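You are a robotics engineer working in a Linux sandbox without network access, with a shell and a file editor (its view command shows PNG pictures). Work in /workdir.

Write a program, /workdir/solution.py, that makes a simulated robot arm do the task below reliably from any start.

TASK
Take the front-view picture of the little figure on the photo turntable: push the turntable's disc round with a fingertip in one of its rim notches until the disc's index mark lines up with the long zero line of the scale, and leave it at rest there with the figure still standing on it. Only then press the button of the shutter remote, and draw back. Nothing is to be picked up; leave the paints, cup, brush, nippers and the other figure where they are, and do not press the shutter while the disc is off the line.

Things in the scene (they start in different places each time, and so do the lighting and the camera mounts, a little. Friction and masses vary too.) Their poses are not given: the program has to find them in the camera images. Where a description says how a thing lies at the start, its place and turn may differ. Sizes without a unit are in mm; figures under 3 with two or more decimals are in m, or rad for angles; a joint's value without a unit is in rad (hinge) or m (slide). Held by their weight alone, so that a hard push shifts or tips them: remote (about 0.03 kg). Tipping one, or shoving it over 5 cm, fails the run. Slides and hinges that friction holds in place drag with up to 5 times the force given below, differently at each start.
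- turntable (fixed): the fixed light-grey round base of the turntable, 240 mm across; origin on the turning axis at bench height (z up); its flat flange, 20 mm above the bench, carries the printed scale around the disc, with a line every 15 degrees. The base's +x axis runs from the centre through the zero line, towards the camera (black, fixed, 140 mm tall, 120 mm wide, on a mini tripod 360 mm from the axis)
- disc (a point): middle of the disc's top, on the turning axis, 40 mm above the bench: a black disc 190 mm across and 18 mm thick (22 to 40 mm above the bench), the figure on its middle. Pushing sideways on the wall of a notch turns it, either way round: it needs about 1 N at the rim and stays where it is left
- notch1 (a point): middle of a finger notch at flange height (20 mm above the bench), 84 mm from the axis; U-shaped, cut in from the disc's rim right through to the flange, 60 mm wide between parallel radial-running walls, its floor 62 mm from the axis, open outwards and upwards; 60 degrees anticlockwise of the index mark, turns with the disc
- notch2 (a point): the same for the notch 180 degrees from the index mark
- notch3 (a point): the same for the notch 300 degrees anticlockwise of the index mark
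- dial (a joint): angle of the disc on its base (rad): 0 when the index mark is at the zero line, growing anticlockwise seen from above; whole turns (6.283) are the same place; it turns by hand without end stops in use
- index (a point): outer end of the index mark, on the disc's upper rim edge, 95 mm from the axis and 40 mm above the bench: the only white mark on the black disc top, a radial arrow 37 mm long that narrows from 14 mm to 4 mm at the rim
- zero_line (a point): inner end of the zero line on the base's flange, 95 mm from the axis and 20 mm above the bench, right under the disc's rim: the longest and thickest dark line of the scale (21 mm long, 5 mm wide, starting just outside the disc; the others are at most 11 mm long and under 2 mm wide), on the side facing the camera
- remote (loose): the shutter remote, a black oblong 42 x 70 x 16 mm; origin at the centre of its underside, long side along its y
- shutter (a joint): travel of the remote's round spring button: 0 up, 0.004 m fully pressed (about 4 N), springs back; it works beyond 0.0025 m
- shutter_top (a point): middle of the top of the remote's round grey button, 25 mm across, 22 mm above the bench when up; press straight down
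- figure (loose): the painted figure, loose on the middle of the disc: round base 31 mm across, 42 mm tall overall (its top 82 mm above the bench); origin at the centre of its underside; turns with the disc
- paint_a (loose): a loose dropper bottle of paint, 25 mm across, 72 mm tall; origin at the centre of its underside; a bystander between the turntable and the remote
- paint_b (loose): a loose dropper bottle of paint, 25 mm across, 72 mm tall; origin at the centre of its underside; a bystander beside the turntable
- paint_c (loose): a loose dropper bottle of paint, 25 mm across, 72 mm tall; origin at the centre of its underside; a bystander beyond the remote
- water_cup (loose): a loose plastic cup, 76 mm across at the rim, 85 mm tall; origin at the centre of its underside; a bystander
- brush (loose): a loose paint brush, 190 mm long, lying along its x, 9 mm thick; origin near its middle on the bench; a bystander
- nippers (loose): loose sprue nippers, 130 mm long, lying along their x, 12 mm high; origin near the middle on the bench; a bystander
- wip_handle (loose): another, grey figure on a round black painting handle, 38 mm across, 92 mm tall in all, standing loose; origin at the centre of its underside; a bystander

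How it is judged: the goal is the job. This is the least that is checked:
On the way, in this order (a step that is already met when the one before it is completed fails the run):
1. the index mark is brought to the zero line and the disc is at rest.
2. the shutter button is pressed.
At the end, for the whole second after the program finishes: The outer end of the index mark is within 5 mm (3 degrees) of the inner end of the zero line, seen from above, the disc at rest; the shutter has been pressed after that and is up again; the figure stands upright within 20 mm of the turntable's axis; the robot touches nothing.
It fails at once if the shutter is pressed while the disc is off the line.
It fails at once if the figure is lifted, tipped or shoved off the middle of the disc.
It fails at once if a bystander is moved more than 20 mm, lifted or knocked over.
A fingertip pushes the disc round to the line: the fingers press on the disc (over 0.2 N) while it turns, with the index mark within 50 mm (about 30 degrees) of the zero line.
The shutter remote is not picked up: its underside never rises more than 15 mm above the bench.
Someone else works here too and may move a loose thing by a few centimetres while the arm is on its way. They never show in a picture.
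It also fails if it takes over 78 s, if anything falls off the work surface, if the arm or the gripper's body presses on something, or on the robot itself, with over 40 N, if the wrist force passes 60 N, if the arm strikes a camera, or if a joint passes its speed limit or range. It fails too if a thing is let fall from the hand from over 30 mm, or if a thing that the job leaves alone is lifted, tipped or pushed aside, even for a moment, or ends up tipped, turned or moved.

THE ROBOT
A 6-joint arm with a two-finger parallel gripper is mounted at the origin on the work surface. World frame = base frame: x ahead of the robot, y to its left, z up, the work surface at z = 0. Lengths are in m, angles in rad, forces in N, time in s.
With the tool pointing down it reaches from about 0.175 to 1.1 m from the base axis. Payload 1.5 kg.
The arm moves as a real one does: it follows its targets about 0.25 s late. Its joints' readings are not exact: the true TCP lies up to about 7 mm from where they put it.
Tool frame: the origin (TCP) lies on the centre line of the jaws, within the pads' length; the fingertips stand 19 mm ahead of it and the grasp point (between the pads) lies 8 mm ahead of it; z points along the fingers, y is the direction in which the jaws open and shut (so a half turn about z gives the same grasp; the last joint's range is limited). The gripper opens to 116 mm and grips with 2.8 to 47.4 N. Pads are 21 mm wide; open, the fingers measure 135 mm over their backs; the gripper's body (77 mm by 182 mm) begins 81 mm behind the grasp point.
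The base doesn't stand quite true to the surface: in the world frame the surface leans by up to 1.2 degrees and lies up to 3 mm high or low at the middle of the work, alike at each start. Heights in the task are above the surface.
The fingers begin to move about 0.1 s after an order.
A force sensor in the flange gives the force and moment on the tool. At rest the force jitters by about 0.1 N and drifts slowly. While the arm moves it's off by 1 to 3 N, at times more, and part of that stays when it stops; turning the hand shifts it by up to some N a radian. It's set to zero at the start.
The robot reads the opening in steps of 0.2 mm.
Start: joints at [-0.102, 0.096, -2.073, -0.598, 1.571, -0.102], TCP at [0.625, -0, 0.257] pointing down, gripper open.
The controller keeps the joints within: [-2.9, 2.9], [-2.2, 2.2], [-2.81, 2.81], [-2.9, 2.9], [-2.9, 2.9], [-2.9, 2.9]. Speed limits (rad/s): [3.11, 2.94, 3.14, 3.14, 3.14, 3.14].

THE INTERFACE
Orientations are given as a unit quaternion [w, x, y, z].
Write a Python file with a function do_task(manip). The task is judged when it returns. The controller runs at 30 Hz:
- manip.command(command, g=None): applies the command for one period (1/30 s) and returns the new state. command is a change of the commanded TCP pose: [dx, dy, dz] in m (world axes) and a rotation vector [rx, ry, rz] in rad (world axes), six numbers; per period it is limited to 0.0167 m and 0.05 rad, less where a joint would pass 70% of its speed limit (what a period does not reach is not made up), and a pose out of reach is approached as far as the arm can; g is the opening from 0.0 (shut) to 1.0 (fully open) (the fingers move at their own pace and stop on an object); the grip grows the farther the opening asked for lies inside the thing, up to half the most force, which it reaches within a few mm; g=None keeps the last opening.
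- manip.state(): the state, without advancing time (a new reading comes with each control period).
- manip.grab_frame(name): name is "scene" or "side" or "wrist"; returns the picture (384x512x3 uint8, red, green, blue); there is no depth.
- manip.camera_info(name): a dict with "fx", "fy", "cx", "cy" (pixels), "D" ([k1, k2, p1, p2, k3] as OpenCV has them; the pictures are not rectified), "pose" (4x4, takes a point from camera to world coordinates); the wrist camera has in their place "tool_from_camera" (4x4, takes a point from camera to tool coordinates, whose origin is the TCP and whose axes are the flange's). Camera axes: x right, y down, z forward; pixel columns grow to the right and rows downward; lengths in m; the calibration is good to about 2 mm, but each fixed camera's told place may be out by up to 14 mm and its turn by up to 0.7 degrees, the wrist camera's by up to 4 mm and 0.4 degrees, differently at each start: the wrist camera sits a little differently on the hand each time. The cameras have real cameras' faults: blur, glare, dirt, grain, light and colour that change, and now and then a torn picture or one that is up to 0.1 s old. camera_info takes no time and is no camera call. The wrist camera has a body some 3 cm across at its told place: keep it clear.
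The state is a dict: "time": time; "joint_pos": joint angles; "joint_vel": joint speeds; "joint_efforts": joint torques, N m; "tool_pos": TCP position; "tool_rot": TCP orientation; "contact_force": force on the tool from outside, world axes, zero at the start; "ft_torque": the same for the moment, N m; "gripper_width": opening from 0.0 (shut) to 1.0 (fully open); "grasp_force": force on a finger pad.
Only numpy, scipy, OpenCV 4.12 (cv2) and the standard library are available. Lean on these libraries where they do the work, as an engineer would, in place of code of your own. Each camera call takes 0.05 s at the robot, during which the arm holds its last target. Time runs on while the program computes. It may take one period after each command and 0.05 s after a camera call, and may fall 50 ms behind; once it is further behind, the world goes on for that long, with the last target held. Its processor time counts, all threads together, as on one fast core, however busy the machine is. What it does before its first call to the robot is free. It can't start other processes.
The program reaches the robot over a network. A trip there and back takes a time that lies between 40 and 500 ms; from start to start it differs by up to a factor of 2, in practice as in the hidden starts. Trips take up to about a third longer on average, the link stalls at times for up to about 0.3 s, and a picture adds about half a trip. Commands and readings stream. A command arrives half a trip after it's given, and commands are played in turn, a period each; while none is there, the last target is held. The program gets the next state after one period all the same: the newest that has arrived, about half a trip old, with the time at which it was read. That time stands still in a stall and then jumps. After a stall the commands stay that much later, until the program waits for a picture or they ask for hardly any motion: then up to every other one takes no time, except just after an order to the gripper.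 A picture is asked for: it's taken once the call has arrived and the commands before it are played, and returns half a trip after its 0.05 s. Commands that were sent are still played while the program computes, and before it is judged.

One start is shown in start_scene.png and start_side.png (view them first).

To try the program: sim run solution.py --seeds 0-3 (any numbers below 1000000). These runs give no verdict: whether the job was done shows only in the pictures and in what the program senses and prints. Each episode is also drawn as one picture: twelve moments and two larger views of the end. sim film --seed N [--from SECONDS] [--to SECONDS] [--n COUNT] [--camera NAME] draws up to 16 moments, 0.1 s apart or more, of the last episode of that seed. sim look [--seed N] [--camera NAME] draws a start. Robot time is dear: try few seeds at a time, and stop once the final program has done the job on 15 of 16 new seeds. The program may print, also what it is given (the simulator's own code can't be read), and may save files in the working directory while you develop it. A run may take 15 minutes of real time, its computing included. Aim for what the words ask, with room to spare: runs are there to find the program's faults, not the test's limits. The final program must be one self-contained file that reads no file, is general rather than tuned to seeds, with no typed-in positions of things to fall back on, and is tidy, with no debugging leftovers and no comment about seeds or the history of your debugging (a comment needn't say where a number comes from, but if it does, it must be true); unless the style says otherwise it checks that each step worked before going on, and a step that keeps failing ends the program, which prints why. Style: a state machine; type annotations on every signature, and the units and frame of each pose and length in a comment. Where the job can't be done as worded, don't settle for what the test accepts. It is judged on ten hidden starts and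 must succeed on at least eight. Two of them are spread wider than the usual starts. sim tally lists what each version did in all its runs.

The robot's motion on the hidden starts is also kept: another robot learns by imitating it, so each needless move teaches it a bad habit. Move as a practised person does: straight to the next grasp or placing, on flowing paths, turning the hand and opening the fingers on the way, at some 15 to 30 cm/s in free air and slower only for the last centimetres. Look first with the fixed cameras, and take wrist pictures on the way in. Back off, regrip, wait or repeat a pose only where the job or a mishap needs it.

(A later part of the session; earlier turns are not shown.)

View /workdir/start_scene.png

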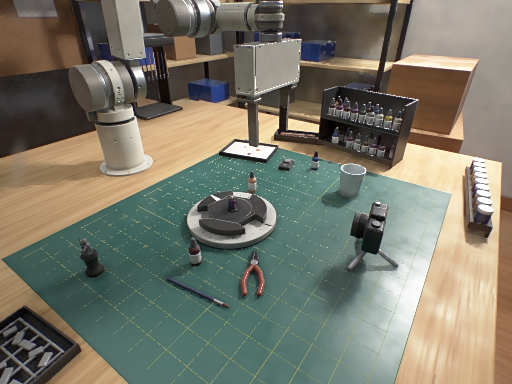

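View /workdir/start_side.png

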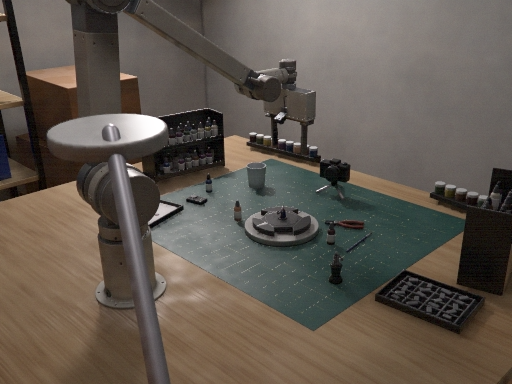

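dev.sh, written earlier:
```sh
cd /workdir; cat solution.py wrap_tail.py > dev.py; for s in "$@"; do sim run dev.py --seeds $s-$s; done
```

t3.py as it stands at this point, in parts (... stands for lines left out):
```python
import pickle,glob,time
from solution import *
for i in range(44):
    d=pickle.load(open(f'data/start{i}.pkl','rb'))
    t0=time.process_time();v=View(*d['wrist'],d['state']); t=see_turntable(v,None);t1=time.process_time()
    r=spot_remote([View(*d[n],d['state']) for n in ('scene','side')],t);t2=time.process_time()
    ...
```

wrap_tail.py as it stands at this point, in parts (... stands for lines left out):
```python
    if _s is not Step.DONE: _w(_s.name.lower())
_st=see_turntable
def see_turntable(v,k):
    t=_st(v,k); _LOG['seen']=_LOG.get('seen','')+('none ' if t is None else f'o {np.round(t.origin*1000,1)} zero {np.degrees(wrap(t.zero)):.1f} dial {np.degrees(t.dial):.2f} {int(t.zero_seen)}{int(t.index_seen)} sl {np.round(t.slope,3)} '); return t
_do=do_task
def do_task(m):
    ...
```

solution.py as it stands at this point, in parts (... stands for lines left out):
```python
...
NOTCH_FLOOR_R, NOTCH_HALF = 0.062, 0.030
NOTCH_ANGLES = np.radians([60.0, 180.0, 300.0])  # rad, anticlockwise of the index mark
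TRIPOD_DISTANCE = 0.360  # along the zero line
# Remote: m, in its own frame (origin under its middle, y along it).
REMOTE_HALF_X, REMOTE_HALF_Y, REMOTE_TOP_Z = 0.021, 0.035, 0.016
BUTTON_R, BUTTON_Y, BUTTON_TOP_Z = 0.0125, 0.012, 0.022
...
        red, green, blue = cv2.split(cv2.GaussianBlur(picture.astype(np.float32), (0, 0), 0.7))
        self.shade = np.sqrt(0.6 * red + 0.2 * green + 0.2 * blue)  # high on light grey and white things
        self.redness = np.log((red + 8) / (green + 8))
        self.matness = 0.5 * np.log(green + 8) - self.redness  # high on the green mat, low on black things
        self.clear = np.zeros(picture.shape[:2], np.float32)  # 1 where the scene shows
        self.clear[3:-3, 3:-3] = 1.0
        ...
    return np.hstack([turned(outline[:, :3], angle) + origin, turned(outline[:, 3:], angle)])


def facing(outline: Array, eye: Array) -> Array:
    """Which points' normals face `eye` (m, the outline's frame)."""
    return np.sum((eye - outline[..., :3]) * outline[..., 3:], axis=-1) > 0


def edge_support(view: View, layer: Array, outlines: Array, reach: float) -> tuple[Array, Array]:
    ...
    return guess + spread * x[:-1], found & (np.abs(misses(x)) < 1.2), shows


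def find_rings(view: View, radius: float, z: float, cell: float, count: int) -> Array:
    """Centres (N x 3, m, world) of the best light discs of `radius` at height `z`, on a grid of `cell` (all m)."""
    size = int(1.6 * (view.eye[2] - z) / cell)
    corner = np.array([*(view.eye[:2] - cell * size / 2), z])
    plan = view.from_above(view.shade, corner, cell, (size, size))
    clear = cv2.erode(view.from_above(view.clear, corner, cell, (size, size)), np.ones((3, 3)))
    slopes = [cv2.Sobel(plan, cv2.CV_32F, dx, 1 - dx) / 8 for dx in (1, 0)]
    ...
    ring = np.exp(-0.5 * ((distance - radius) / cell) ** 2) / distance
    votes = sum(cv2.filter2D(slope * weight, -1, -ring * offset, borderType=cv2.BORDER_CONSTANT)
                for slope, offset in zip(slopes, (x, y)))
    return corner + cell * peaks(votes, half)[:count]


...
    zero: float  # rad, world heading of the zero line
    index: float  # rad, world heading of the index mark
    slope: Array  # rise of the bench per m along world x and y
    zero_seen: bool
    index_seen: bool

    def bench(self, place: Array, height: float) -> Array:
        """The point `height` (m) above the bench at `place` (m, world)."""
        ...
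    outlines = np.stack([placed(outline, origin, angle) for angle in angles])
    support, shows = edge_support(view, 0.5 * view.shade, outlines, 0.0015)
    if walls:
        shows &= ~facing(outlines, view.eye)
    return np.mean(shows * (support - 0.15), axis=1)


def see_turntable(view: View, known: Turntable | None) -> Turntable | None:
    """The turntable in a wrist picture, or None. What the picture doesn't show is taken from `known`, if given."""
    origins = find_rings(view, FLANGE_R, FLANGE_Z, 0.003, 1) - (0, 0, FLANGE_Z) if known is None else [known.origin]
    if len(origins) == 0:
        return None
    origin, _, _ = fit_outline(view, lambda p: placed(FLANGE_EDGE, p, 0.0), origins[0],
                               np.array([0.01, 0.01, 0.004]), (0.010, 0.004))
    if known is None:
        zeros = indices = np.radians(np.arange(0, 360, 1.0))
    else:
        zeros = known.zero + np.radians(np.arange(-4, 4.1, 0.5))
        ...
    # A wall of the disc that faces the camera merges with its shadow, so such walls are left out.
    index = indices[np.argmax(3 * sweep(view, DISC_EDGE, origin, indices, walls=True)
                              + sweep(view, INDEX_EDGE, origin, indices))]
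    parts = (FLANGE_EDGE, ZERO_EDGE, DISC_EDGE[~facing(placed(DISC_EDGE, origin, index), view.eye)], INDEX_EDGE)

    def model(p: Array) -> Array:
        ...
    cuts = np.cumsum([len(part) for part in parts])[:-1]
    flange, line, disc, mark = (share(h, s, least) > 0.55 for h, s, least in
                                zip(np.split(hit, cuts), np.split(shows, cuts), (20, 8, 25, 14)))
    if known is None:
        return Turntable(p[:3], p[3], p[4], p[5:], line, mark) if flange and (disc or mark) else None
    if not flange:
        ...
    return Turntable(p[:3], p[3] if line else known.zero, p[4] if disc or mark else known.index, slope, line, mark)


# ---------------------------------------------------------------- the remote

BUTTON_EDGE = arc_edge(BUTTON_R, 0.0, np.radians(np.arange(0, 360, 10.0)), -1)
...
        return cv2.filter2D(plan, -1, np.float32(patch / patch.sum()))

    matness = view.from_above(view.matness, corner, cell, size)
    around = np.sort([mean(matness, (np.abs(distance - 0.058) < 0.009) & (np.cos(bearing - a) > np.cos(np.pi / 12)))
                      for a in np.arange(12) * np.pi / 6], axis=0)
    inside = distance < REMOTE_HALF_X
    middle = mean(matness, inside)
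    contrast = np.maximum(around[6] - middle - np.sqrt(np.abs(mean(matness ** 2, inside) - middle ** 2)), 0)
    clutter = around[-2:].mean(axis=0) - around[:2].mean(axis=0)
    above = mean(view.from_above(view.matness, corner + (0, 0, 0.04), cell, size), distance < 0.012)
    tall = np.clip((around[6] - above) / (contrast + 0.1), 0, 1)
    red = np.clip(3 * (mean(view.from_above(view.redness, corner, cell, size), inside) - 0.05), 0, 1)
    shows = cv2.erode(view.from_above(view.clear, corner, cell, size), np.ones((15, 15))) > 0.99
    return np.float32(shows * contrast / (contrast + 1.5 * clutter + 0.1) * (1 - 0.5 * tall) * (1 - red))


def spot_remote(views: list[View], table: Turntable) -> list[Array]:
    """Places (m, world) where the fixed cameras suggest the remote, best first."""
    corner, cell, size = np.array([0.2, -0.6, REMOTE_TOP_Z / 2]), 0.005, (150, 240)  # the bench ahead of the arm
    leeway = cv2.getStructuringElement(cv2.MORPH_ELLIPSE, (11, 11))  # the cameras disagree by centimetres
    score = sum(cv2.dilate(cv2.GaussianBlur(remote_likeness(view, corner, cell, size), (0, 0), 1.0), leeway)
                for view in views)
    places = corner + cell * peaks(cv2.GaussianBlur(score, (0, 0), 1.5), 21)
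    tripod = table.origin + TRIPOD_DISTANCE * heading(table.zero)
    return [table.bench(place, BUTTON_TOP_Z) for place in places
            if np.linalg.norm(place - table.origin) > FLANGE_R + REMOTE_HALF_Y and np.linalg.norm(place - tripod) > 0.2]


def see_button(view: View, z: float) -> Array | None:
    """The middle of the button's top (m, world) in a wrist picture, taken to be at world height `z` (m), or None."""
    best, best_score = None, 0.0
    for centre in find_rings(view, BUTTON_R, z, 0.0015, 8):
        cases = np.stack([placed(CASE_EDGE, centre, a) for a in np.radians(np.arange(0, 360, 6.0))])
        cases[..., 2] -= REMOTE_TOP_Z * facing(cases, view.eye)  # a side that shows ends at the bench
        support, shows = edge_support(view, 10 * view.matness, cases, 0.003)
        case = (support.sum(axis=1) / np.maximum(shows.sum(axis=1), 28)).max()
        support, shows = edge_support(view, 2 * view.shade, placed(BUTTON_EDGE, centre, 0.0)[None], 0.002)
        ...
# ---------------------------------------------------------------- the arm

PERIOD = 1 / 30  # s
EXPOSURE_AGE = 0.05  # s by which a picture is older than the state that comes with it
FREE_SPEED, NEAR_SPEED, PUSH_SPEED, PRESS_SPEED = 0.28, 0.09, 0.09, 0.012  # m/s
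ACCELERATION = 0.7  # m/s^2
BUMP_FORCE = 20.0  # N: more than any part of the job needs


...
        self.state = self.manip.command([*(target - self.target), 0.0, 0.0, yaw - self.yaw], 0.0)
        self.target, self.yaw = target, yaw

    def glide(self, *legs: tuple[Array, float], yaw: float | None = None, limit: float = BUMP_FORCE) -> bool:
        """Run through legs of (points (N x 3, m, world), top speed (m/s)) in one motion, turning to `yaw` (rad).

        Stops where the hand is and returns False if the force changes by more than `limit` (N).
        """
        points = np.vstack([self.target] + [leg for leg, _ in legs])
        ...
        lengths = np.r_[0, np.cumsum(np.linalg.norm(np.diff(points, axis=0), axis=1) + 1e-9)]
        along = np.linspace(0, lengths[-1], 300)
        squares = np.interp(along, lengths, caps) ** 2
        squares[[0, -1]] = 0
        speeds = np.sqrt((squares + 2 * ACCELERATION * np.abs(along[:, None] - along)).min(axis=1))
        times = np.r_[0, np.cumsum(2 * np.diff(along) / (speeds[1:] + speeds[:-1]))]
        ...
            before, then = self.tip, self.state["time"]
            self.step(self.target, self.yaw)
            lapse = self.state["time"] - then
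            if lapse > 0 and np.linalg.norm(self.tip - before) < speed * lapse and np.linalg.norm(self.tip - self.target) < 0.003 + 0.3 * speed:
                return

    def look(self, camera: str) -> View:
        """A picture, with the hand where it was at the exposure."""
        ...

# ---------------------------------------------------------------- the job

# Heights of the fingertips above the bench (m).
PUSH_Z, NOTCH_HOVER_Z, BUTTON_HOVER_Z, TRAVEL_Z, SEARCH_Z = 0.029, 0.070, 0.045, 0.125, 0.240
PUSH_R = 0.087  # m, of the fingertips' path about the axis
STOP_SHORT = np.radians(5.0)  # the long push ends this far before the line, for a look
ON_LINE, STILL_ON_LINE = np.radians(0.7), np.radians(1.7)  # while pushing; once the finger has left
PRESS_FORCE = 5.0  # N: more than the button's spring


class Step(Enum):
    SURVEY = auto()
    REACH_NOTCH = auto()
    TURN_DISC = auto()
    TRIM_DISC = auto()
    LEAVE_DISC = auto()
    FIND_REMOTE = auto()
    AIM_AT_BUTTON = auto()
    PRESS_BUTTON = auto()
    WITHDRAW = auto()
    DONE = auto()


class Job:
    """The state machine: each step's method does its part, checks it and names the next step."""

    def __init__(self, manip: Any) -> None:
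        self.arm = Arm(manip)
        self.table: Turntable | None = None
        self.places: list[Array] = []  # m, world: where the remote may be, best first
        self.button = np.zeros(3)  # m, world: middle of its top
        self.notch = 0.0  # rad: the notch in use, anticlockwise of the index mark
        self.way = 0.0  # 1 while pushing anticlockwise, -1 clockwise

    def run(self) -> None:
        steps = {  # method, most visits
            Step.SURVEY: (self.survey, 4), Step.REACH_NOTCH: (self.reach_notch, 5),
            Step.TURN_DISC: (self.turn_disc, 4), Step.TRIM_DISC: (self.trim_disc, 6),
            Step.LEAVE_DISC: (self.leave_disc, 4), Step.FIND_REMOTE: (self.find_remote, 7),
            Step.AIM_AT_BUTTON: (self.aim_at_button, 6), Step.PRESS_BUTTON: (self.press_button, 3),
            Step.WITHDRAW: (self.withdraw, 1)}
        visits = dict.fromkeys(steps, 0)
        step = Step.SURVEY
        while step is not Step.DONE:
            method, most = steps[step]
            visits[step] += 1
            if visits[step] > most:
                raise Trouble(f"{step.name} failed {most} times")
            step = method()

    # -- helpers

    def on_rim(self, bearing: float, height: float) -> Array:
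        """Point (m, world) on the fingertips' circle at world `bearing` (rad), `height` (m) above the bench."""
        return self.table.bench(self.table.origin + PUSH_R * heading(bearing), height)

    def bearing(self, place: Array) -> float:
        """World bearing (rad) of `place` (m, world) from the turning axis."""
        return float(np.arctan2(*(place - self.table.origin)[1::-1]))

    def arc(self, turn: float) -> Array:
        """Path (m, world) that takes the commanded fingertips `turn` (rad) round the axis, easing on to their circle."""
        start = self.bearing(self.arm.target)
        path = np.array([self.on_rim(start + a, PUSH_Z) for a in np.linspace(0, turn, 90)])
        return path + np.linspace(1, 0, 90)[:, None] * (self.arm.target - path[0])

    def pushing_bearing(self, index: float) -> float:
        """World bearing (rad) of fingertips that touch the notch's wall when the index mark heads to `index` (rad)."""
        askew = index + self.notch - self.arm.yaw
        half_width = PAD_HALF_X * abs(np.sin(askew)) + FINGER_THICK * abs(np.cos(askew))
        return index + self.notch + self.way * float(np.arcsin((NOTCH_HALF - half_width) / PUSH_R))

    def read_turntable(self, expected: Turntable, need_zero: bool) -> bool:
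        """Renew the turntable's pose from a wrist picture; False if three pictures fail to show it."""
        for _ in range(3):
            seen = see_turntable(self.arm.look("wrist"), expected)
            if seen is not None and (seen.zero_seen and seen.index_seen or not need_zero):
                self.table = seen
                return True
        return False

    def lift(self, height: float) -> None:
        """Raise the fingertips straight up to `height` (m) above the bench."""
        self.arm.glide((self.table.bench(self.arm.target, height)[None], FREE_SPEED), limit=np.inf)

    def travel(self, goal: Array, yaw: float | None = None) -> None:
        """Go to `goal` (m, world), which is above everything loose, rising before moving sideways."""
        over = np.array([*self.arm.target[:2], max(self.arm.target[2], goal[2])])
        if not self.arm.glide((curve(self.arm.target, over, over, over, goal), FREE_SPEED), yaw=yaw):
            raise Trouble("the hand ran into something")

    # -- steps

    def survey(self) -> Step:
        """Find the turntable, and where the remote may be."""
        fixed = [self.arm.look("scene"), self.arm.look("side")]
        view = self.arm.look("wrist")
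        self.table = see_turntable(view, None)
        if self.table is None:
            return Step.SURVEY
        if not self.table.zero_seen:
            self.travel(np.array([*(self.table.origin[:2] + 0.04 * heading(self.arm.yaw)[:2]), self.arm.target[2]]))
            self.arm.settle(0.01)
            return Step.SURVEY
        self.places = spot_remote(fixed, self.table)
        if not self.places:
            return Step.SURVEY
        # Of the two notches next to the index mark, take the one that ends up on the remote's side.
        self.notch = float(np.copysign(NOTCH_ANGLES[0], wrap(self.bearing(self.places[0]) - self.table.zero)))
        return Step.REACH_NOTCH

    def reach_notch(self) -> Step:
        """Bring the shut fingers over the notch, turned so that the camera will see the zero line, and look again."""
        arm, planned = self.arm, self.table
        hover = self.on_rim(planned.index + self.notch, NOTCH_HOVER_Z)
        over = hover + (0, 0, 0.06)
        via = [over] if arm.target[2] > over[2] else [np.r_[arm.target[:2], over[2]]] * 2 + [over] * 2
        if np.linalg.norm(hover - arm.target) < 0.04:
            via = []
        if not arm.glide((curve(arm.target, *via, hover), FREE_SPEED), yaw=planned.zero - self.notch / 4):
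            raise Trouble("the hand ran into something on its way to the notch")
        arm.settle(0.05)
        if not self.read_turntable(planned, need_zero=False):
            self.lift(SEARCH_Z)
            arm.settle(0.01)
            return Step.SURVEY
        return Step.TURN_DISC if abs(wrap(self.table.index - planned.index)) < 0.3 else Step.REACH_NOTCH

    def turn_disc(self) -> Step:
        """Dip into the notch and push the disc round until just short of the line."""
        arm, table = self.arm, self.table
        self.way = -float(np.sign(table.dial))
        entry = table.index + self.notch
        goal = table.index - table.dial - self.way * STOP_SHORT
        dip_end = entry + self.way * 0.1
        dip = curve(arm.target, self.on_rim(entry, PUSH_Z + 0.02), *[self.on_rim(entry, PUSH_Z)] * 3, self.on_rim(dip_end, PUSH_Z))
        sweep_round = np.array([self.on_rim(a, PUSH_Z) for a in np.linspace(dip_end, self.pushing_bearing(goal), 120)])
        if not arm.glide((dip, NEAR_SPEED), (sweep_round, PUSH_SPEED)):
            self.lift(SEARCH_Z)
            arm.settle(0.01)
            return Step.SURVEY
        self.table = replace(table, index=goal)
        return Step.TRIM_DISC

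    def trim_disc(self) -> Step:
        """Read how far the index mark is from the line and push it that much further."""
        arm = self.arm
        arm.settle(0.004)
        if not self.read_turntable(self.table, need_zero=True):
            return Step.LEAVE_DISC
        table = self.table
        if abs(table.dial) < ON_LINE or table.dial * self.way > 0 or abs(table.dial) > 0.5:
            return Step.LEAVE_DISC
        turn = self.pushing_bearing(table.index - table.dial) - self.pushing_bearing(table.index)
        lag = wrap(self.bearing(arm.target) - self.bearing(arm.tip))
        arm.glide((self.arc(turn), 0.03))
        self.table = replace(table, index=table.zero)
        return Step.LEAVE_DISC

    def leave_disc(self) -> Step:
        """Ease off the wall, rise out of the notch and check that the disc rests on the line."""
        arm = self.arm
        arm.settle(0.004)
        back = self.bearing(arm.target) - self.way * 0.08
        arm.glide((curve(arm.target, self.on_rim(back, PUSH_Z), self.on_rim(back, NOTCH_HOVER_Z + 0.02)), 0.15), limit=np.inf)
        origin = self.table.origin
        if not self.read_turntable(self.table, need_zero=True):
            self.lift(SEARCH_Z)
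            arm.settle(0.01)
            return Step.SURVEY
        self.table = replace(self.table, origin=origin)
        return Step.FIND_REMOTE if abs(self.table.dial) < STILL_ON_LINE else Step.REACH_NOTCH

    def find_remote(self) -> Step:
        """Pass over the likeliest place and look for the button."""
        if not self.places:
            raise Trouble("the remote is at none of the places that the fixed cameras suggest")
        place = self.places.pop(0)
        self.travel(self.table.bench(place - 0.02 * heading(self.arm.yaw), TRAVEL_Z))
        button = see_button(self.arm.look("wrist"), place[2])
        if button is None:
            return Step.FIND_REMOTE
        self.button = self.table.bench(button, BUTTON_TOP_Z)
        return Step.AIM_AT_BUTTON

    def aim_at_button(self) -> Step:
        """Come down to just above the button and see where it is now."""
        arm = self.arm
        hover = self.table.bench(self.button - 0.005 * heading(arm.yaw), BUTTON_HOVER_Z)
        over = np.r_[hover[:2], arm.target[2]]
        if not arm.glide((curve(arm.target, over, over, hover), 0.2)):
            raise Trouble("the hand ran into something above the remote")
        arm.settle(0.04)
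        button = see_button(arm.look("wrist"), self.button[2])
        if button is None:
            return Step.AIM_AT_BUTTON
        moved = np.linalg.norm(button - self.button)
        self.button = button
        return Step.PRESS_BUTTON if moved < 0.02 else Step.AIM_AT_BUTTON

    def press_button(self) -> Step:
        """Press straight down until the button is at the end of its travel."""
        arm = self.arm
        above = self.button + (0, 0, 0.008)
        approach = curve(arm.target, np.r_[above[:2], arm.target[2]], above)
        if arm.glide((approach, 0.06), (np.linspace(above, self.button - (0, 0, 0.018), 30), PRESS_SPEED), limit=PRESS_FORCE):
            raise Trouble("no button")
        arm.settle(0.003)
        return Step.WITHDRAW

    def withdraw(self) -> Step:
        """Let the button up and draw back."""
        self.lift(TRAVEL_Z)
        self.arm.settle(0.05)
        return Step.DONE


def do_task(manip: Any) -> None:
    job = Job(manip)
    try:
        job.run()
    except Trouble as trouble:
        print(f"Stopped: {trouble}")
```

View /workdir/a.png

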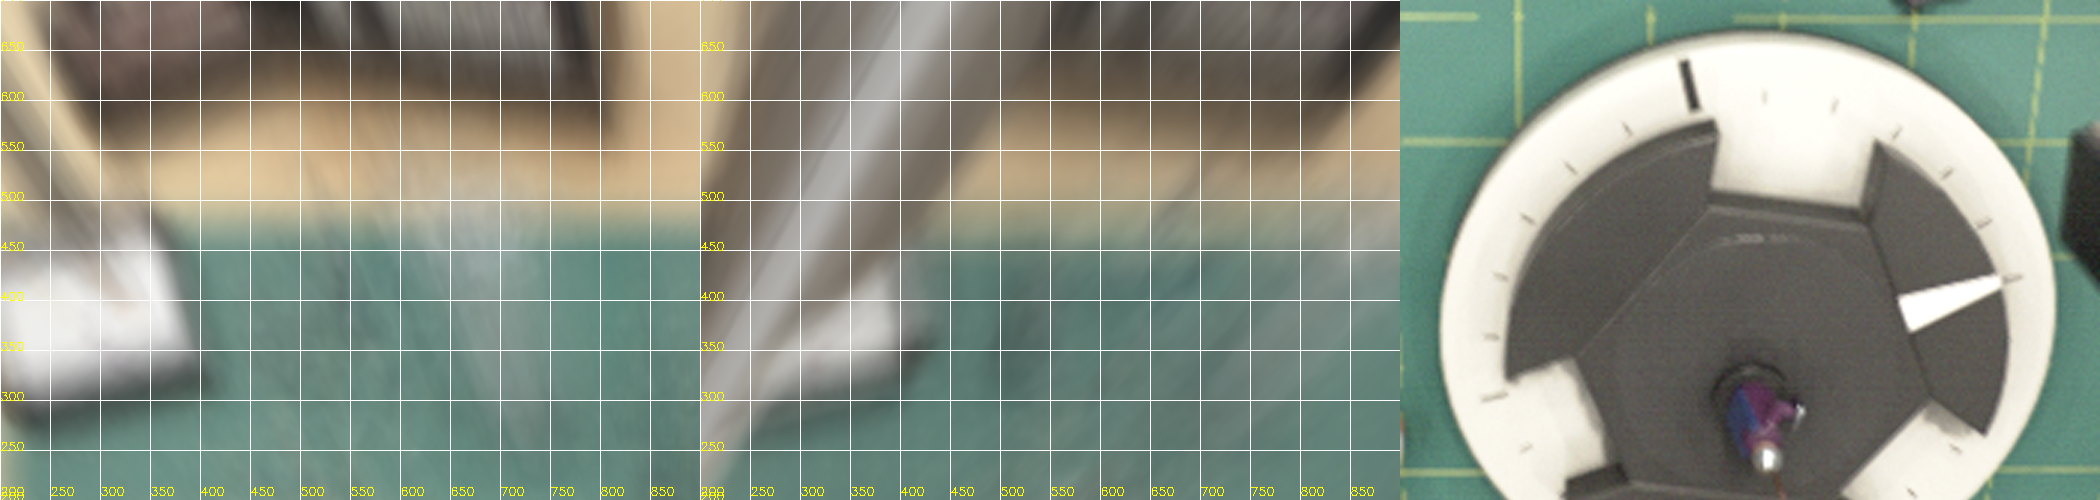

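```bash
cd /workdir; python3 - <<'E'
s=open('solution.py').read()
def rep(a,b,n=1):
    global s
    assert s.count(a)>=1,a
    s=s.replace(a,b)
rep("self.matness = 0.5 * np.log(green + 8) - self.redness","self.matness = np.log(green + 8) - self.redness")
rep('''def facing(outline: Array, eye: Array) -> Array:
    """Which points' normals face `eye` (m, the outline's frame)."""
    return np.sum((eye - outline[..., :3]) * outline[..., 3:], axis=-1) > 0
''','''def ahead(outline: Array, eye: Array) -> Array:
    """How far (m) `eye` (m, the outline's frame) lies along each point's normal."""
    return np.sum((eye - outline[..., :3]) * outline[..., 3:], axis=-1)
''')
a=s.index("def find_rings"); b=s.index("    plan = view.from_above(view.shade")
s=s[:a]+'''def find_rings(view: View, radius: float, middle: Array, span: float, cell: float) -> Array:
    """Centres (N x 3, m, world) of light discs of `radius`, best first, in a level square of `span` about `middle`.

    `middle` is in m, world; `radius`, `span` and the grid's `cell` are in m.
    """
    size = int(span / cell)
    corner = middle - (span / 2, span / 2, 0)
'''+s[b:]
rep("peaks(votes, half)[:count]","peaks(votes, half)")
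rep("""    zero_seen: bool
    index_seen: bool
""","""    zero_seen: bool
    index_known: bool  # the mark was seen, or can only be in the one place that was hidden
""")
rep("shows &= ~facing(outlines, view.eye)","shows &= ahead(outlines, view.eye) < 0")
a=s.index("    origins = find_rings"); b=s.index("    if known is None:\n        zeros")
s=s[:a]+'''    if known is None:
        origins = find_rings(view, FLANGE_R, np.r_[view.eye[:2], FLANGE_Z], 0.8, 0.003) - (0, 0, FLANGE_Z)
        if len(origins) == 0:
            return None
    origin = origins[0] if known is None else known.origin
    # Where the camera sees the base's side, the flange's edge is a double one, so that part is left out.
    flange_edge = FLANGE_EDGE[ahead(placed(FLANGE_EDGE, origin, 0.0), view.eye) > -0.05]
    origin, _, _ = fit_outline(view, lambda p: placed(flange_edge, p, 0.0), origin,
                               np.array([0.01, 0.01, 0.004]), (0.010, 0.004))
'''+s[b:]
rep("parts = (FLANGE_EDGE, ZERO_EDGE, DISC_EDGE[~facing(placed(DISC_EDGE, origin, index), view.eye)], INDEX_EDGE)","parts = (flange_edge, ZERO_EDGE, DISC_EDGE[ahead(placed(DISC_EDGE, origin, index), view.eye) < 0], INDEX_EDGE)")
a=s.index("    if known is None:\n        return Turntable"); b=s.index("# ---------------------------------------------------------------- the remote")
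s=s[:a]+'''    if not flange or known is None and not (disc or mark):
        return None
    if known is not None:
        return Turntable(p[:3], p[3] if line else known.zero, p[4] if disc or mark else known.index, slope, line, mark)
    thirds = np.stack([placed(INDEX_EDGE, p[:3], p[4] + k * 2 * np.pi / 3) for k in range(3)])
    in_sight = edge_support(view, view.shade, thirds, 0.0015)[1].mean(axis=1) > 0.5
    slope = p[5:] * min(1.0, MOST_SLOPE / np.linalg.norm(p[5:]))
    return Turntable(p[:3], p[3], p[4], slope, line, mark or in_sight.tolist() == [False, True, True])


'''+s[b:]
rep("# Remote: m,","MOST_SLOPE = np.tan(np.radians(1.2))  # of the bench in the world frame\n# Remote: m,")
rep("np.abs(distance - 0.058) < 0.009","np.abs(distance - 0.052) < 0.008")
rep("""    contrast = np.maximum(around[6] - middle - np.sqrt(np.abs(mean(matness ** 2, inside) - middle ** 2)), 0)
    clutter = around[-2:].mean(axis=0) - around[:2].mean(axis=0)
""","""    uneven = np.sqrt(np.abs(mean(matness ** 2, inside) - middle ** 2))
    contrast = np.maximum(around[2:6].mean(axis=0) - middle - 0.7 * uneven, 0)
    clutter = around[6] - around[:2].mean(axis=0)
""")
rep("(around[6] - above) / (contrast + 0.1)","(around[6] - above) / (np.maximum(around[6] - middle, 0) + 0.1)")
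rep("(contrast + 1.5 * clutter + 0.1) * (1 - 0.5 * tall)","(contrast + 2.5 * clutter + 0.3) * (1 - 0.6 * tall)")
rep("""    corner, cell, size = np.array([0.2, -0.6, REMOTE_TOP_Z / 2]), 0.005, (150, 240)  # the bench ahead of the arm
""","""    corner, cell, size = np.r_[WORK_MIDDLE - WORK_HALF - 0.07, REMOTE_TOP_Z / 2], 0.005, (168, 232)
""")
rep("""            if np.linalg.norm(place - table.origin) > FLANGE_R + REMOTE_HALF_Y and np.linalg.norm(place - tripod) > 0.2]""",
"""            if np.all(np.abs(place[:2] - WORK_MIDDLE) < WORK_HALF) and np.linalg.norm(place - tripod) > 0.2
            and np.linalg.norm(place - table.origin) > FLANGE_R + REMOTE_HALF_Y]""")
rep("MOST_SLOPE = np","WORK_MIDDLE, WORK_HALF = np.array([0.55, 0.0]), np.array([0.35, 0.51])  # m, world: the part of the bench searched\nMOST_SLOPE = np")
rep("find_rings(view, BUTTON_R, z, 0.0015, 8)","find_rings(view, BUTTON_R, np.r_[view.eye[:2], z], 1.6 * (view.eye[2] - z), 0.0015)[:8]")
rep("REMOTE_TOP_Z * facing(cases, view.eye)","REMOTE_TOP_Z * (ahead(cases, view.eye) > 0)")
rep("10 * view.matness","7 * view.matness")
rep("""            if lapse > 0 and np.linalg.norm(self.tip - before) < speed * lapse and np.linalg.norm(self.tip - self.target) < 0.003 + 0.3 * speed:
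                return
""","""            near = np.linalg.norm(self.tip - self.target) < 0.004 + 0.3 * speed
            if near and np.linalg.norm(self.tip - before) < speed * lapse:
                return
""")
rep("EXPOSURE_AGE = 0.05","EXPOSURE_AGE = 0.08")
rep("FREE_SPEED, NEAR_SPEED, PUSH_SPEED, PRESS_SPEED = 0.28, 0.09, 0.09, 0.012","FREE_SPEED, NEAR_SPEED, TRIM_SPEED, PRESS_SPEED = 0.28, 0.10, 0.03, 0.014")
rep("BUMP_FORCE = 20.0","BUMP_FORCE = 22.0")
a=s.index("# Heights of the fingertips above")
s=s[:a]+'''# Heights of the fingertips above the bench (m).
PUSH_Z, NOTCH_HOVER_Z, CLEAR_Z, BUTTON_HOVER_Z, TRAVEL_Z, SEARCH_Z = 0.029, 0.070, 0.090, 0.045, 0.125, 0.240
PUSH_R = 0.087  # m, of the fingertips' path about the axis
STOP_SHORT = np.radians(5.0)  # the long push ends this far before the line, for a look
ON_LINE, STILL_ON_LINE = np.radians(0.7), np.radians(1.7)  # while pushing; once the finger has left
TOUCH_FORCE, BOTTOM_FORCE = 1.3, 5.5  # N: the button's spring is felt; it is at the end of its travel


class Step(Enum):
    SURVEY = auto()
    MOVE_FOR_VIEW = auto()
    REACH_NOTCH = auto()
    TURN_DISC = auto()
    TRIM_DISC = auto()
    LEAVE_DISC = auto()
    FIND_REMOTE = auto()
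    AIM_AT_BUTTON = auto()
    PRESS_BUTTON = auto()
    WITHDRAW = auto()
    DONE = auto()


class Job:
    """The state machine: each step's method does its part, checks it and names the next step."""

    def __init__(self, manip: Any) -> None:
        self.arm = Arm(manip)
        self.visits = dict.fromkeys(Step, 0)
        self.table: Turntable | None = None
        self.axis = np.zeros(3)  # m, world: roughly where the turntable is
        self.lookouts: list[Array] = []  # m, world: fingertip places to look for the remote from, best first
        self.button = np.zeros(3)  # m, world: middle of its top
        self.notch = 0.0  # rad: the notch in use, anticlockwise of the index mark
        self.way = 0.0  # 1 while pushing anticlockwise, -1 clockwise

    def run(self) -> None:
        steps = {  # method, most visits, what is wrong if that is not enough
            Step.SURVEY: (self.survey, 6, "the turntable or the remote can't be made out"),
            Step.MOVE_FOR_VIEW: (self.move_for_view, 5, "no place gives a good view of the turntable"),
            Step.REACH_NOTCH: (self.reach_notch, 5, "the disc does not come to the line"),
            Step.TURN_DISC: (self.turn_disc, 4, "the disc does not come to the line"),
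            Step.TRIM_DISC: (self.trim_disc, 16, "the disc does not follow the finger"),
            Step.LEAVE_DISC: (self.leave_disc, 4, "the disc does not stay on the line"),
            Step.FIND_REMOTE: (self.find_remote, 9, "the remote can't be found"),
            Step.AIM_AT_BUTTON: (self.aim_at_button, 6, "the button can't be made out from close by"),
            Step.PRESS_BUTTON: (self.press_button, 3, "the button's spring is not felt"),
            Step.WITHDRAW: (self.withdraw, 2, "the hand does not come clear")}
        step = Step.SURVEY
        while step is not Step.DONE:
            method, most, reason = steps[step]
            self.visits[step] += 1
            if self.visits[step] > most:
                raise Trouble(f"{reason} ({step.name} was tried {most} times)")
            step = method()

    # -- helpers

    def on_rim(self, bearing: float, height: float) -> Array:
        """Point (m, world) on the fingertips' circle at world `bearing` (rad), `height` (m) above the bench."""
        return self.table.bench(self.table.origin + PUSH_R * heading(bearing), height)

    def bearing(self, place: Array) -> float:
        """World bearing (rad) of `place` (m, world) from the turning axis."""
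        x, y, _ = place - self.table.origin
        return float(np.arctan2(y, x))

    def pushing_bearing(self, index: float) -> float:
        """World bearing (rad) of fingertips that touch the notch's wall when the mark's heading is `index` (rad)."""
        askew = index + self.notch - self.arm.yaw
        half_width = PAD_HALF_X * abs(np.sin(askew)) + FINGER_THICK * abs(np.cos(askew))
        return index + self.notch + self.way * float(np.arcsin((NOTCH_HALF - half_width) / PUSH_R))

    def read_turntable(self, need_mark: bool) -> Turntable | None:
        """The turntable as the wrist camera sees it now; None if three pictures fail to show it."""
        for _ in range(3):
            seen = see_turntable(self.arm.look("wrist"), self.table)
            if seen is not None and (seen.index_known or not need_mark):
                return seen
        return None

    def start_over(self) -> Step:
        """Give up on this notch: the other one puts the camera in a different place."""
        self.notch = -self.notch
        return Step.MOVE_FOR_VIEW

    def move(self, *legs: tuple[Array, float], yaw: float | None = None) -> None:
        """Arm.glide through free air: legs of (points (m, world), speed (m/s)), turning to `yaw` (rad, world)."""
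        if not self.arm.glide(*legs, yaw=yaw):
            raise Trouble("the hand ran into something")

    def travel(self, goal: Array) -> None:
        """Go to `goal` (m, world), which is above everything loose, rising before moving sideways."""
        arm = self.arm
        if self.table is not None and arm.target[2] < self.table.bench(arm.target, BUTTON_HOVER_Z - 0.005)[2]:
            arm.glide((self.table.bench(arm.target, NOTCH_HOVER_Z)[None], FREE_SPEED), limit=np.inf)
        over = np.r_[arm.target[:2], max(arm.target[2], goal[2])]
        self.move((curve(arm.target, over, over, over, goal), FREE_SPEED))

    # -- steps

    def survey(self) -> Step:
        """Find the turntable, and where the remote may be."""
        fixed = [self.arm.look("scene"), self.arm.look("side")] if not self.lookouts else []
        table = see_turntable(self.arm.look("wrist"), None)
        if table is not None:
            self.axis = table.origin
        elif fixed:
            rings = find_rings(fixed[0], FLANGE_R, np.r_[WORK_MIDDLE, FLANGE_Z], 2 * WORK_HALF[0] + 0.1, 0.004)
            if len(rings) == 0:
                return Step.SURVEY
            self.axis = rings[0]
        if table is None or not (table.zero_seen and table.index_known):
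            return Step.MOVE_FOR_VIEW
        self.table = table
        if fixed:
            places = spot_remote(fixed, table)
            if not places:
                return Step.SURVEY
            # Each place is looked at from a little short of it, where the fingers don't hide it.
            short = [p - 0.04 * heading(self.bearing(p)) - 0.015 * heading(table.zero) for p in places]
            self.lookouts = [table.bench(short[0], TRAVEL_Z)] + [table.bench(p, SEARCH_Z) for p in short]
            # Of the two notches next to the index mark, take the one that ends up on the remote's side.
            self.notch = float(np.copysign(NOTCH_ANGLES[0], wrap(self.bearing(places[0]) - table.zero)))
        return Step.FIND_REMOTE if abs(table.dial) < STILL_ON_LINE else Step.REACH_NOTCH

    def move_for_view(self) -> Step:
        """Go high above the turntable, to a new place each time."""
        aside = 0.04 * heading(self.arm.yaw + 2.4 * self.visits[Step.MOVE_FOR_VIEW])
        self.travel(np.r_[(self.axis + aside)[:2], SEARCH_Z])
        self.arm.settle(0.03)
        return Step.SURVEY

    def reach_notch(self) -> Step:
        """Bring the shut fingers over the notch, turned so that the camera will see the zero line, and look again."""
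        arm = self.arm
        hover = self.on_rim(self.table.index + self.notch, NOTCH_HOVER_Z)
        over = np.r_[hover[:2], min(arm.target[2], hover[2] + 0.06)]
        self.move((curve(arm.target, over, hover), FREE_SPEED), yaw=self.table.zero - self.notch / 4)
        arm.settle(0.06)
        seen = self.read_turntable(need_mark=False)
        if seen is None:
            return self.start_over()
        self.table = seen
        return Step.TURN_DISC

    def turn_disc(self) -> Step:
        """Dip into the notch and push the disc round until just short of the line."""
        table = self.table
        self.way = -float(np.sign(table.dial))
        goal = table.index - table.dial - self.way * STOP_SHORT
        entry = table.index + self.notch
        bearings = np.linspace(entry + self.way * 0.1, self.pushing_bearing(goal), 120)
        arc = np.array([self.on_rim(bearing, PUSH_Z) for bearing in bearings])
        floor = self.on_rim(entry, PUSH_Z)
        dip = curve(self.arm.target, floor + (0, 0, 0.02), floor, floor, floor, arc[0])
        if not self.arm.glide((dip, NEAR_SPEED), (arc, NEAR_SPEED)):
            return self.start_over()
        self.table = replace(table, index=goal)
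        return Step.TRIM_DISC

    def trim_disc(self) -> Step:
        """Read how far the index mark is from the line and push it that much further."""
        arm = self.arm
        arm.settle(0.012)
        table = self.read_turntable(need_mark=True)
        if table is None:
            return self.start_over()
        self.table = table
        if table.dial * self.way > -ON_LINE:
            return Step.LEAVE_DISC
        turn = self.pushing_bearing(table.index - table.dial) - self.pushing_bearing(table.index)
        turn += wrap(self.bearing(arm.tip) - self.bearing(arm.target))
        arc = np.array([turned(arm.target - table.origin, a) + table.origin for a in np.linspace(0, turn, 20)])
        if not arm.glide((arc, TRIM_SPEED)):
            return self.start_over()
        self.table = replace(table, index=table.zero)
        # After a long push the finger is surely at the wall; in a correction it may not be yet.
        return Step.TRIM_DISC if self.visits[Step.LEAVE_DISC] else Step.LEAVE_DISC

    def leave_disc(self) -> Step:
        """Ease off the wall, rise out of the notch and check that the disc rests on the line."""
        arm = self.arm
        arm.settle(0.008)
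        back = turned(arm.target - self.table.origin, -self.way * 0.08) + self.table.origin
        self.move((curve(arm.target, back, self.table.bench(back, CLEAR_Z)), 0.18))
        seen = self.read_turntable(need_mark=True)
        if seen is None:
            return self.start_over()
        self.table = replace(seen, origin=self.table.origin)  # the hand was moving: only the angles are exact
        return Step.FIND_REMOTE if abs(seen.dial) < STILL_ON_LINE else Step.REACH_NOTCH

    def find_remote(self) -> Step:
        """Go towards the likeliest place that is left and look for the button."""
        if not self.lookouts:
            raise Trouble("the remote is at none of the places that the fixed cameras suggest")
        lookout = self.lookouts.pop(0)
        self.travel(lookout)
        for _ in range(2):
            button = see_button(self.arm.look("wrist"), self.table.bench(lookout, BUTTON_TOP_Z)[2])
            if button is not None:
                self.button = self.table.bench(button, BUTTON_TOP_Z)
                return Step.AIM_AT_BUTTON
        return Step.FIND_REMOTE

    def aim_at_button(self) -> Step:
        """Come down to just above the button and see where it is now: someone may have moved the remote."""
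        arm = self.arm
        behind = -heading(arm.yaw)  # from there the fingers don't hide the button
        hover = self.table.bench(self.button + 0.008 * behind, BUTTON_HOVER_Z)
        over = np.r_[hover[:2], max(arm.target[2], hover[2])]
        self.move((curve(arm.target, over, over, hover), 0.22))
        arm.settle(0.05)
        for _ in range(2):
            button = see_button(arm.look("wrist"), self.button[2])
            if button is not None:
                shift, self.button = np.linalg.norm(button - self.button), button
                return Step.PRESS_BUTTON if shift < 0.02 else Step.AIM_AT_BUTTON
        self.lookouts.insert(0, self.table.bench(self.button + 0.04 * behind, TRAVEL_Z))
        return Step.FIND_REMOTE

    def press_button(self) -> Step:
        """Press straight down to the end of the button's travel, and check that its spring was felt on the way."""
        arm = self.arm
        above = self.button + (0, 0, 0.007)
        approach = curve(arm.target, np.r_[above[:2], arm.target[2] - 0.005], above)
        if not arm.glide((approach, 0.07), end_speed=PRESS_SPEED, limit=BOTTOM_FORCE):
            return Step.AIM_AT_BUTTON
        heights, forces = [arm.tip[2]], [arm.force[2]]  # m and N, world z
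        free, load = forces[0], 0.0  # N: the reading in free air, and how far it has risen since
        while load < BOTTOM_FORCE and arm.target[2] > self.button[2] - 0.022:
            # Once the spring is felt, the target is already about a whole stroke ahead of the hand.
            speed = PRESS_SPEED if load < TOUCH_FORCE else 0.1 * PRESS_SPEED
            arm.step(arm.target - (0, 0, speed * PERIOD), arm.yaw)
            heights.append(arm.tip[2])
            forces.append(arm.force[2])
            load = float(np.mean(forces[-2:])) - free
            if load < TOUCH_FORCE / 2:
                free += 0.15 * load
        left = np.array(heights) - heights[-1]  # m of travel that were still to come
        stroke = np.array(forces)[(left > 0.0012) & (left < 0.003)] - free
        pressed = load >= BOTTOM_FORCE and len(stroke) > 0 and np.median(stroke) > TOUCH_FORCE
        if pressed:
            return Step.WITHDRAW
        arm.glide((self.table.bench(arm.target, BUTTON_HOVER_Z)[None], NEAR_SPEED), limit=np.inf)
        return Step.AIM_AT_BUTTON

    def withdraw(self) -> Step:
        """Let the button up and draw back."""
        arm = self.arm
        arm.glide((self.table.bench(arm.target, TRAVEL_Z)[None], FREE_SPEED), limit=np.inf)
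        arm.settle(0.15)
        return Step.DONE if arm.tip[2] > self.button[2] + 0.04 else Step.WITHDRAW


def do_task(manip: Any) -> None:
    try:
        Job(manip).run()
    except Trouble as trouble:
        print(f"Stopped: {trouble}.")
'''
rep('''    def glide(self, *legs: tuple[Array, float], yaw: float | None = None, limit: float = BUMP_FORCE) -> bool:''','''    def glide(self, *legs: tuple[Array, float], yaw: float | None = None, end_speed: float = 0.0,
              limit: float = BUMP_FORCE) -> bool:''')
rep("squares[[0, -1]] = 0","squares[[0, -1]] = 0, end_speed ** 2")
rep("        Stops where the hand is and","        Ends at `end_speed` (m/s). Stops where the hand is and")
open('solution.py','w').write(s)
E
sed -i 's/t.index_seen/t.index_known/' wrap_tail.py
cat > t3.py <<'E'
import pickle,glob,time
from solution import *
for i in range(44):
    d=pickle.load(open(f'data/start{i}.pkl','rb'))
    v=View(*d['wrist'],d['state']); t=see_turntable(v,None)
    F=[View(*d[n],d['state']) for n in ('scene','side')]
    r=spot_remote(F,t)
    ring=find_rings(F[0], FLANGE_R, np.r_[WORK_MIDDLE, FLANGE_Z], 2 * WORK_HALF[0] + 0.1, 0.004)[0]
    b=see_button(v,0.022)
    print(i,t.origin.round(4),t.slope.round(3),round(np.degrees(t.dial)),int(t.zero_seen),int(t.index_known),(ring-t.origin)[:2].round(2),[p[:2].round(2).tolist() for p in r[:2]],b if b is None else b[:2].round(2))
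E
python3 t3.py; rm data/run*; bash dev.sh 12 43 29 6
```

```text
0 [ 0.5248 -0.0979 -0.0101] [-0.003  0.021] 112 1 1 [-0.    0.01] [[0.47, 0.31], [0.36, 0.31]] None
1 [ 0.5924 -0.0175 -0.0081] [-0.009  0.019] -100 1 1 [ 0.02 -0.01] [[0.58, 0.31], [0.38, 0.29]] None
2 [ 0.5525  0.0193 -0.0076] [-0.002  0.021] 107 1 1 [0.01 0.  ] [[0.5, 0.33], [0.73, 0.27]] [ 0.59 -0.14]
3 [ 0.6047  0.0097 -0.0056] [0.003 0.021] 127 1 1 [ 0.01 -0.01] [[0.52, 0.32], [0.65, 0.21]] [ 0.61 -0.16]
4 [ 0.5064 -0.0376 -0.0108] [-0.008  0.019] -126 1 1 [-0.01  0.  ] [[0.47, 0.36], [0.37, 0.31]] None
5 [ 0.5148 -0.0191 -0.0106] [-0.005  0.02 ] 118 1 1 [ 0.   -0.01] [[0.5, 0.23], [0.39, 0.32]] [0.5  0.24]
6 [ 0.5369  0.0485 -0.0035] [-0.009  0.019] 62 1 1 [0.01 0.  ] [[0.5, 0.38], [0.46, -0.37]] None
7 [ 0.546  -0.0105 -0.0072] [-0.015  0.014] 76 1 1 [-0.    0.01] [[0.51, 0.32], [0.66, 0.32]] None
8 [ 0.5528 -0.0055 -0.0076] [-0.014  0.014] 105 1 1 [ 0.03 -0.02] [[0.55, 0.29], [0.4, 0.28]] None
9 [ 0.5202 -0.0228 -0.0074] [0.001 0.021] 145 1 1 [-0.01  0.01] [[0.56, 0.36], [0.37, 0.32]] None
10 [ 0.569  -0.0982 -0.012 ] [-0.008  0.02 ] -86 1 1 [0.01 0.01] [[0.54, 0.33], [0.39, 0.34]] None
11 [ 0.5656  0.0532 -0.0082] [-0.013  0.016] -150 1 1 [ 0.   -0.01] [[0.5, 0.34], [0.43, -0.37]] None
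12 [ 0.512   0.1116 -0.0019] [-0.007  0.02 ] 52 1 1 [ 0.02 -0.02] [[0.45, 0.43], [0.57, -0.11]] [0.53 0.28]
13 [ 0.5591 -0.0911 -0.0081] [-0.003  0.021] 145 1 1 [ 0.01 -0.  ] [[0.56, 0.26], [0.62, -0.32]] [ 0.66 -0.14]
14 [ 0.5823 -0.0704 -0.0088] [-0.002  0.021] 94 1 1 [0. 0.] [[0.49, 0.33], [0.29, 0.29]] [0.51 0.08]
15 [ 0.5238  0.1072 -0.0017] [-0.01   0.019] 171 1 1 [ 0.01 -0.01] [[0.52, 0.35], [0.44, -0.35]] None
16 [ 0.5471  0.0567 -0.0042] [-0.012  0.013] 78 1 1 [ 0.02 -0.  ] [[0.49, 0.34], [0.28, 0.27]] None
17 [ 0.5541 -0.0898 -0.0069] [-0.008  0.019] -137 1 1 [0.01 0.  ] [[0.54, 0.4], [0.73, 0.25]] None
18 [ 0.5874 -0.023  -0.006 ] [-0.008  0.019] 75 1 1 [ 0.02 -0.01] [[0.56, 0.39], [0.83, 0.33]] None
19 [ 0.6095  0.0298 -0.0076] [-0.004  0.021] 76 1 1 [-0.01  0.  ] [[0.53, 0.27], [0.43, -0.37]] [0.54 0.27]
20 [ 0.5773 -0.0027 -0.0065] [-0.012  0.017] -170 1 1 [ 0.01 -0.01] [[0.62, 0.26], [0.39, 0.3]] [0.63 0.27]
21 [ 0.5894  0.0376 -0.0058] [0.    0.019] 160 1 1 [-0.    0.01] [[0.44, 0.38], [0.7, 0.25]] [ 0.63 -0.13]
22 [ 0.5289 -0.1396 -0.0125] [-0.     0.021] -107 1 1 [ 0.01 -0.  ] [[0.49, 0.32], [0.66, 0.37]] None
23 [ 0.5697  0.0248 -0.0031] [-0.001  0.02 ] -129 1 1 [ 0. -0.] [[0.61, 0.26], [0.38, -0.38]] [0.63 0.26]
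24 [ 0.5547  0.0119 -0.0086] [-0.002  0.021] 106 1 1 [ 0.01 -0.01] [[0.51, 0.32], [0.62, -0.22]] None
25 [ 0.5892  0.0309 -0.0065] [0.003 0.021] 148 1 1 [ 0.01 -0.02] [[0.64, 0.28], [0.43, -0.35]] [0.56 0.2 ]
26 [ 0.5865 -0.0755 -0.0093] [-0.01   0.018] 147 1 1 [ 0.02 -0.  ] [[0.54, 0.36], [0.78, 0.29]] None
27 [ 0.5103  0.0211 -0.0079] [0.002 0.017] 41 1 1 [ 0.03 -0.01] [[0.52, 0.4], [0.47, -0.39]] None
28 [ 0.5444  0.1243 -0.0074] [-0.006  0.02 ] 77 1 1 [0.01 0.01] [[0.52, 0.43], [0.47, -0.35]] None
29 [ 0.5206 -0.0131 -0.0064] [-0.004  0.021] 157 1 1 [ 0.03 -0.01] [[0.52, 0.43], [0.68, 0.24]] None
30 [ 0.5279 -0.0283 -0.0103] [0.004 0.021] -57 1 1 [ 0.03 -0.  ] [[0.46, 0.42], [0.39, -0.3]] None
31 [ 0.5735 -0.0938 -0.0085] [-0.011  0.018] 144 1 1 [ 0. -0.] [[0.53, 0.34], [0.24, 0.27]] None
32 [ 0.5419 -0.1684 -0.0099] [-0.001  0.021] -63 1 1 [ 0. -0.] [[0.51, 0.34], [0.78, 0.25]] None
33 [ 0.561  -0.028  -0.0096] [-0.009  0.019] -126 1 1 [ 0. -0.] [[0.55, 0.3], [0.79, 0.27]] None
34 [ 0.5252  0.0796 -0.005 ] [-0.001  0.015] -153 1 1 [0. 0.] [[0.51, 0.38], [0.41, -0.31]] [0.5  0.26]
35 [ 0.6071 -0.109  -0.014 ] [-0.009  0.019] 155 1 1 [ 0.01 -0.02] [[0.53, 0.17], [0.38, 0.28]] [0.55 0.21]
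36 [ 0.4578 -0.0424 -0.0106] [-0.     0.021] -83 1 1 [0.01 0.01] [[0.56, 0.38], [0.38, -0.39]] None
37 [ 0.5419  0.0645 -0.0096] [-0.002  0.021] -83 1 1 [ 0.02 -0.01] [[0.52, 0.39], [0.4, 0.3]] [ 0.56 -0.1 ]
38 [ 0.5579  0.0373 -0.0054] [-0.002  0.021] 120 1 1 [ 0.01 -0.01] [[0.49, 0.34], [0.86, 0.43]] None
39 [ 0.5188  0.002  -0.0069] [-0.006  0.02 ] 157 1 1 [ 0.03 -0.  ] [[0.52, 0.37], [0.45, -0.39]] None
40 [ 0.5379 -0.0466 -0.0121] [-0.006  0.02 ] -135 1 1 [0.   0.01] [[0.49, 0.34], [0.76, 0.29]] None
41 [ 0.5239 -0.1791 -0.007 ] [-0.     0.018] -83 1 1 [0.01 0.01] [[0.53, 0.4], [0.67, 0.28]] None
42 [ 0.5962 -0.1401 -0.0104] [-0.     0.021] 162 1 1 [ 0.02 -0.  ] [[0.61, 0.36], [0.43, -0.37]] [0.54 0.02]
43 [ 0.5628 -0.1006 -0.0093] [-0.003  0.021] 156 1 1 [-0.    0.01] [[0.5, 0.44], [0.77, 0.25]] None
seed 12: ran (13.33 s, 0.12 s of it while the program computed)
  peaks (forces smoothed over 0.04 s; joint_speed as a share of its limit): {'wrist_N': 8.54, 'joint_speed': 0.32}
  printed:
     0.60 survey -> REACH_NOTCH o [512.  111.6  -1.9] zero -22.0 dial 51.97 11 sl [-0.007  0.02 ] 
     2.70 reach_notch -> TURN_DISC o [510.7 107.3  -1.8] zero -22.0 dial 51.93 01 sl [-0.007  0.02 ] 
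     4.17 turn_disc -> TRIM_DISC 
     5.17 trim_disc -> LEAVE_DISC o [510.7 108.5  -3.6] zero -22.2 dial 4.13 11 sl [-0.007  0.02 ] 
     6.03 leave_disc -> FIND_REMOTE o [510.4 108.6  -2.1] zero -21.9 dial 0.87 11 sl [-0.007  0.02 ] 
     7.79 find_remote -> AIM_AT_BUTTON button [455.2 440.9  25.4]
     9.18 aim_at_button -> PRESS_BUTTON button [455.  440.2  25.4]
    10.95 press_button -> WITHDRAW tip [455.8 440.4  19.5] F [-1.3  0.3  7.5]
    11.92 withdraw -> DONE tip [455.8 440.5 110.1] F [0.3 2.  0.3]
    log 0
seed 12 drawn, picture: /workdir/pics/film_50_12.png
1 run
seed 43: stopped at 18.81 s: the arm or the gripper's body pressed on something with over 40 N (gripper body/arm wrist3 on rack_left_c2) (18.81 s, 0.12 s of it while the program computed)
  peaks (forces smoothed over 0.04 s; joint_speed as a share of its limit): {'wrist_N': 72.42, 'joint_speed': 0.29}
  printed:
     0.57 survey -> REACH_NOTCH o [ 562.8 -100.6   -9.4] zero 14.9 dial 155.64 11 sl [-0.003  0.021] 
     2.73 reach_notch -> TURN_DISC o [ 564.1 -100.5   -8.5] zero 14.9 dial 155.66 01 sl [-0.003  0.021] 
     5.72 turn_disc -> TRIM_DISC 
     6.58 trim_disc -> LEAVE_DISC o [ 563.3 -100.4   -8.3] zero 14.9 dial 7.21 11 sl [-0.003  0.021] 
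     8.43 leave_disc -> REACH_NOTCH o [ 562.7 -100.3   -7.7] zero 14.8 dial 4.61 11 sl [-0.003  0.021] 
     9.15 reach_notch -> TURN_DISC o [ 562.5 -100.3  -10.6] zero 14.9 dial 4.42 11 sl [-0.003  0.021] 
     9.88 turn_disc -> TRIM_DISC 
    10.79 trim_disc -> TRIM_DISC o [ 563.6 -100.6   -8. ] zero 14.9 dial 4.28 11 sl [-0.003  0.021] 
    11.14 trim_disc -> TRIM_DISC o [ 563.7 -100.6   -8.3] zero 14.8 dial 1.92 11 sl [-0.003  0.021] 
    11.39 trim_disc -> LEAVE_DISC o [ 563.5 -100.5   -8.5] zero 14.9 dial -0.45 11 sl [-0.003  0.021] 
    12.27 leave_disc -> FIND_REMOTE o [ 562.7 -100.3   -7.6] zero 14.8 dial -1.27 11 sl [-0.003  0.021] 
    14.76 find_remote -> FIND_REMOTE button [0. 0. 0.]
    15.82 find_remote -> AIM_AT_BUTTON button [503.  453.3  25.2]
    18.11 aim_at_button -> AIM_AT_BUTTON button [566.3 601.2  25.2]
    log 1
seed 43 drawn, picture: /workdir/pics/film_51_43.png
1 run
seed 29: ran (16.27 s, 0.12 s of it while the program computed)
  peaks (forces smoothed over 0.04 s; joint_speed as a share of its limit): {'wrist_N': 10.98, 'joint_speed': 0.2}
  printed:
     0.68 survey -> REACH_NOTCH o [520.6 -13.1  -6.4] zero -15.3 dial 156.87 11 sl [-0.004  0.021] 
     2.77 reach_notch -> TURN_DISC o [520.7 -12.6  -5.8] zero -15.3 dial 156.73 01 sl [-0.004  0.021] 
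     5.81 turn_disc -> TRIM_DISC 
     6.97 trim_disc -> LEAVE_DISC o [520.9 -13.2  -7.1] zero -15.6 dial 7.18 11 sl [-0.004  0.021] 
     8.28 leave_disc -> FIND_REMOTE o [520.6 -13.   -3.4] zero -15.0 dial -0.11 11 sl [-0.004  0.021] 
    10.57 find_remote -> AIM_AT_BUTTON button [510.3 442.9  24.3]
    12.08 aim_at_button -> PRESS_BUTTON button [508.9 445.1  24.3]
    13.82 press_button -> WITHDRAW tip [510.  445.5  19.3] F [ 0.2 -4.4  9.1]
    14.82 withdraw -> DONE tip [509.5 445.1 108.6] F [ 2.4 -3.9  0.8]
    log 2
seed 29 drawn, picture: /workdir/pics/film_52_29.png
1 run
seed 6: ran (18.73 s, 0.13 s of it while the program computed)
  peaks (forces smoothed over 0.04 s; joint_speed as a share of its limit): {'wrist_N': 11.54, 'joint_speed': 0.25}
  printed:
     0.53 survey -> REACH_NOTCH o [536.9  48.5  -3.5] zero -11.4 dial 61.94 11 sl [-0.009  0.019] 
     2.70 reach_notch -> TURN_DISC o [535.9  46.1  -3.6] zero -11.4 dial 61.81 01 sl [-0.009  0.019] 
     4.30 turn_disc -> TRIM_DISC 
     5.30 trim_disc -> LEAVE_DISC o [536.2  46.9  -4. ] zero -11.5 dial 7.09 11 sl [-0.009  0.019] 
     6.56 leave_disc -> REACH_NOTCH o [535.9  46.8  -1.8] zero -11.0 dial 1.91 11 sl [-0.009  0.019] 
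     7.22 reach_notch -> TURN_DISC o [535.4  46.2  -5.8] zero -10.8 dial 1.84 11 sl [-0.009  0.019] 
     7.93 turn_disc -> TRIM_DISC 
     8.80 trim_disc -> TRIM_DISC o [536.3  46.8  -3.7] zero -11.4 dial 1.73 11 sl [-0.009  0.019] 
     9.14 trim_disc -> TRIM_DISC o [536.6  46.5  -3.8] zero -11.4 dial 1.71 11 sl [-0.009  0.019] 
     9.51 trim_disc -> TRIM_DISC o [536.5  46.6  -3.4] zero -11.3 dial 1.76 11 sl [-0.009  0.019] 
     9.88 trim_disc -> TRIM_DISC o [536.4  46.7  -3.5] zero -11.4 dial 1.74 11 sl [-0.009  0.019] 
    10.23 trim_disc -> TRIM_DISC o [536.4  46.5  -3.7] zero -11.4 dial 1.52 11 sl [-0.009  0.019] 
    10.48 trim_disc -> LEAVE_DISC o [536.2  46.8  -3.8] zero -11.4 dial 0.03 11 sl [-0.009  0.019] 
    11.34 leave_disc -> FIND_REMOTE o [536.2  46.4  -3.8] zero -11.0 dial -0.47 11 sl [-0.009  0.019] 
    13.13 find_remote -> AIM_AT_BUTTON button [475.2 352.4  24.5]
    14.45 aim_at_button -> PRESS_BUTTON button [474.2 353.9  24.5]
    16.24 press_button -> WITHDRAW tip [475.4 354.2  17.9] F [-0.3 -3.1 10.7]
    17.24 withdraw -> DONE tip [475.3 354.2 111. ] F [ 1.9 -1.2  0.7]
    log 3
seed 6 drawn, picture: /workdir/pics/film_53_6.png
1 run
```

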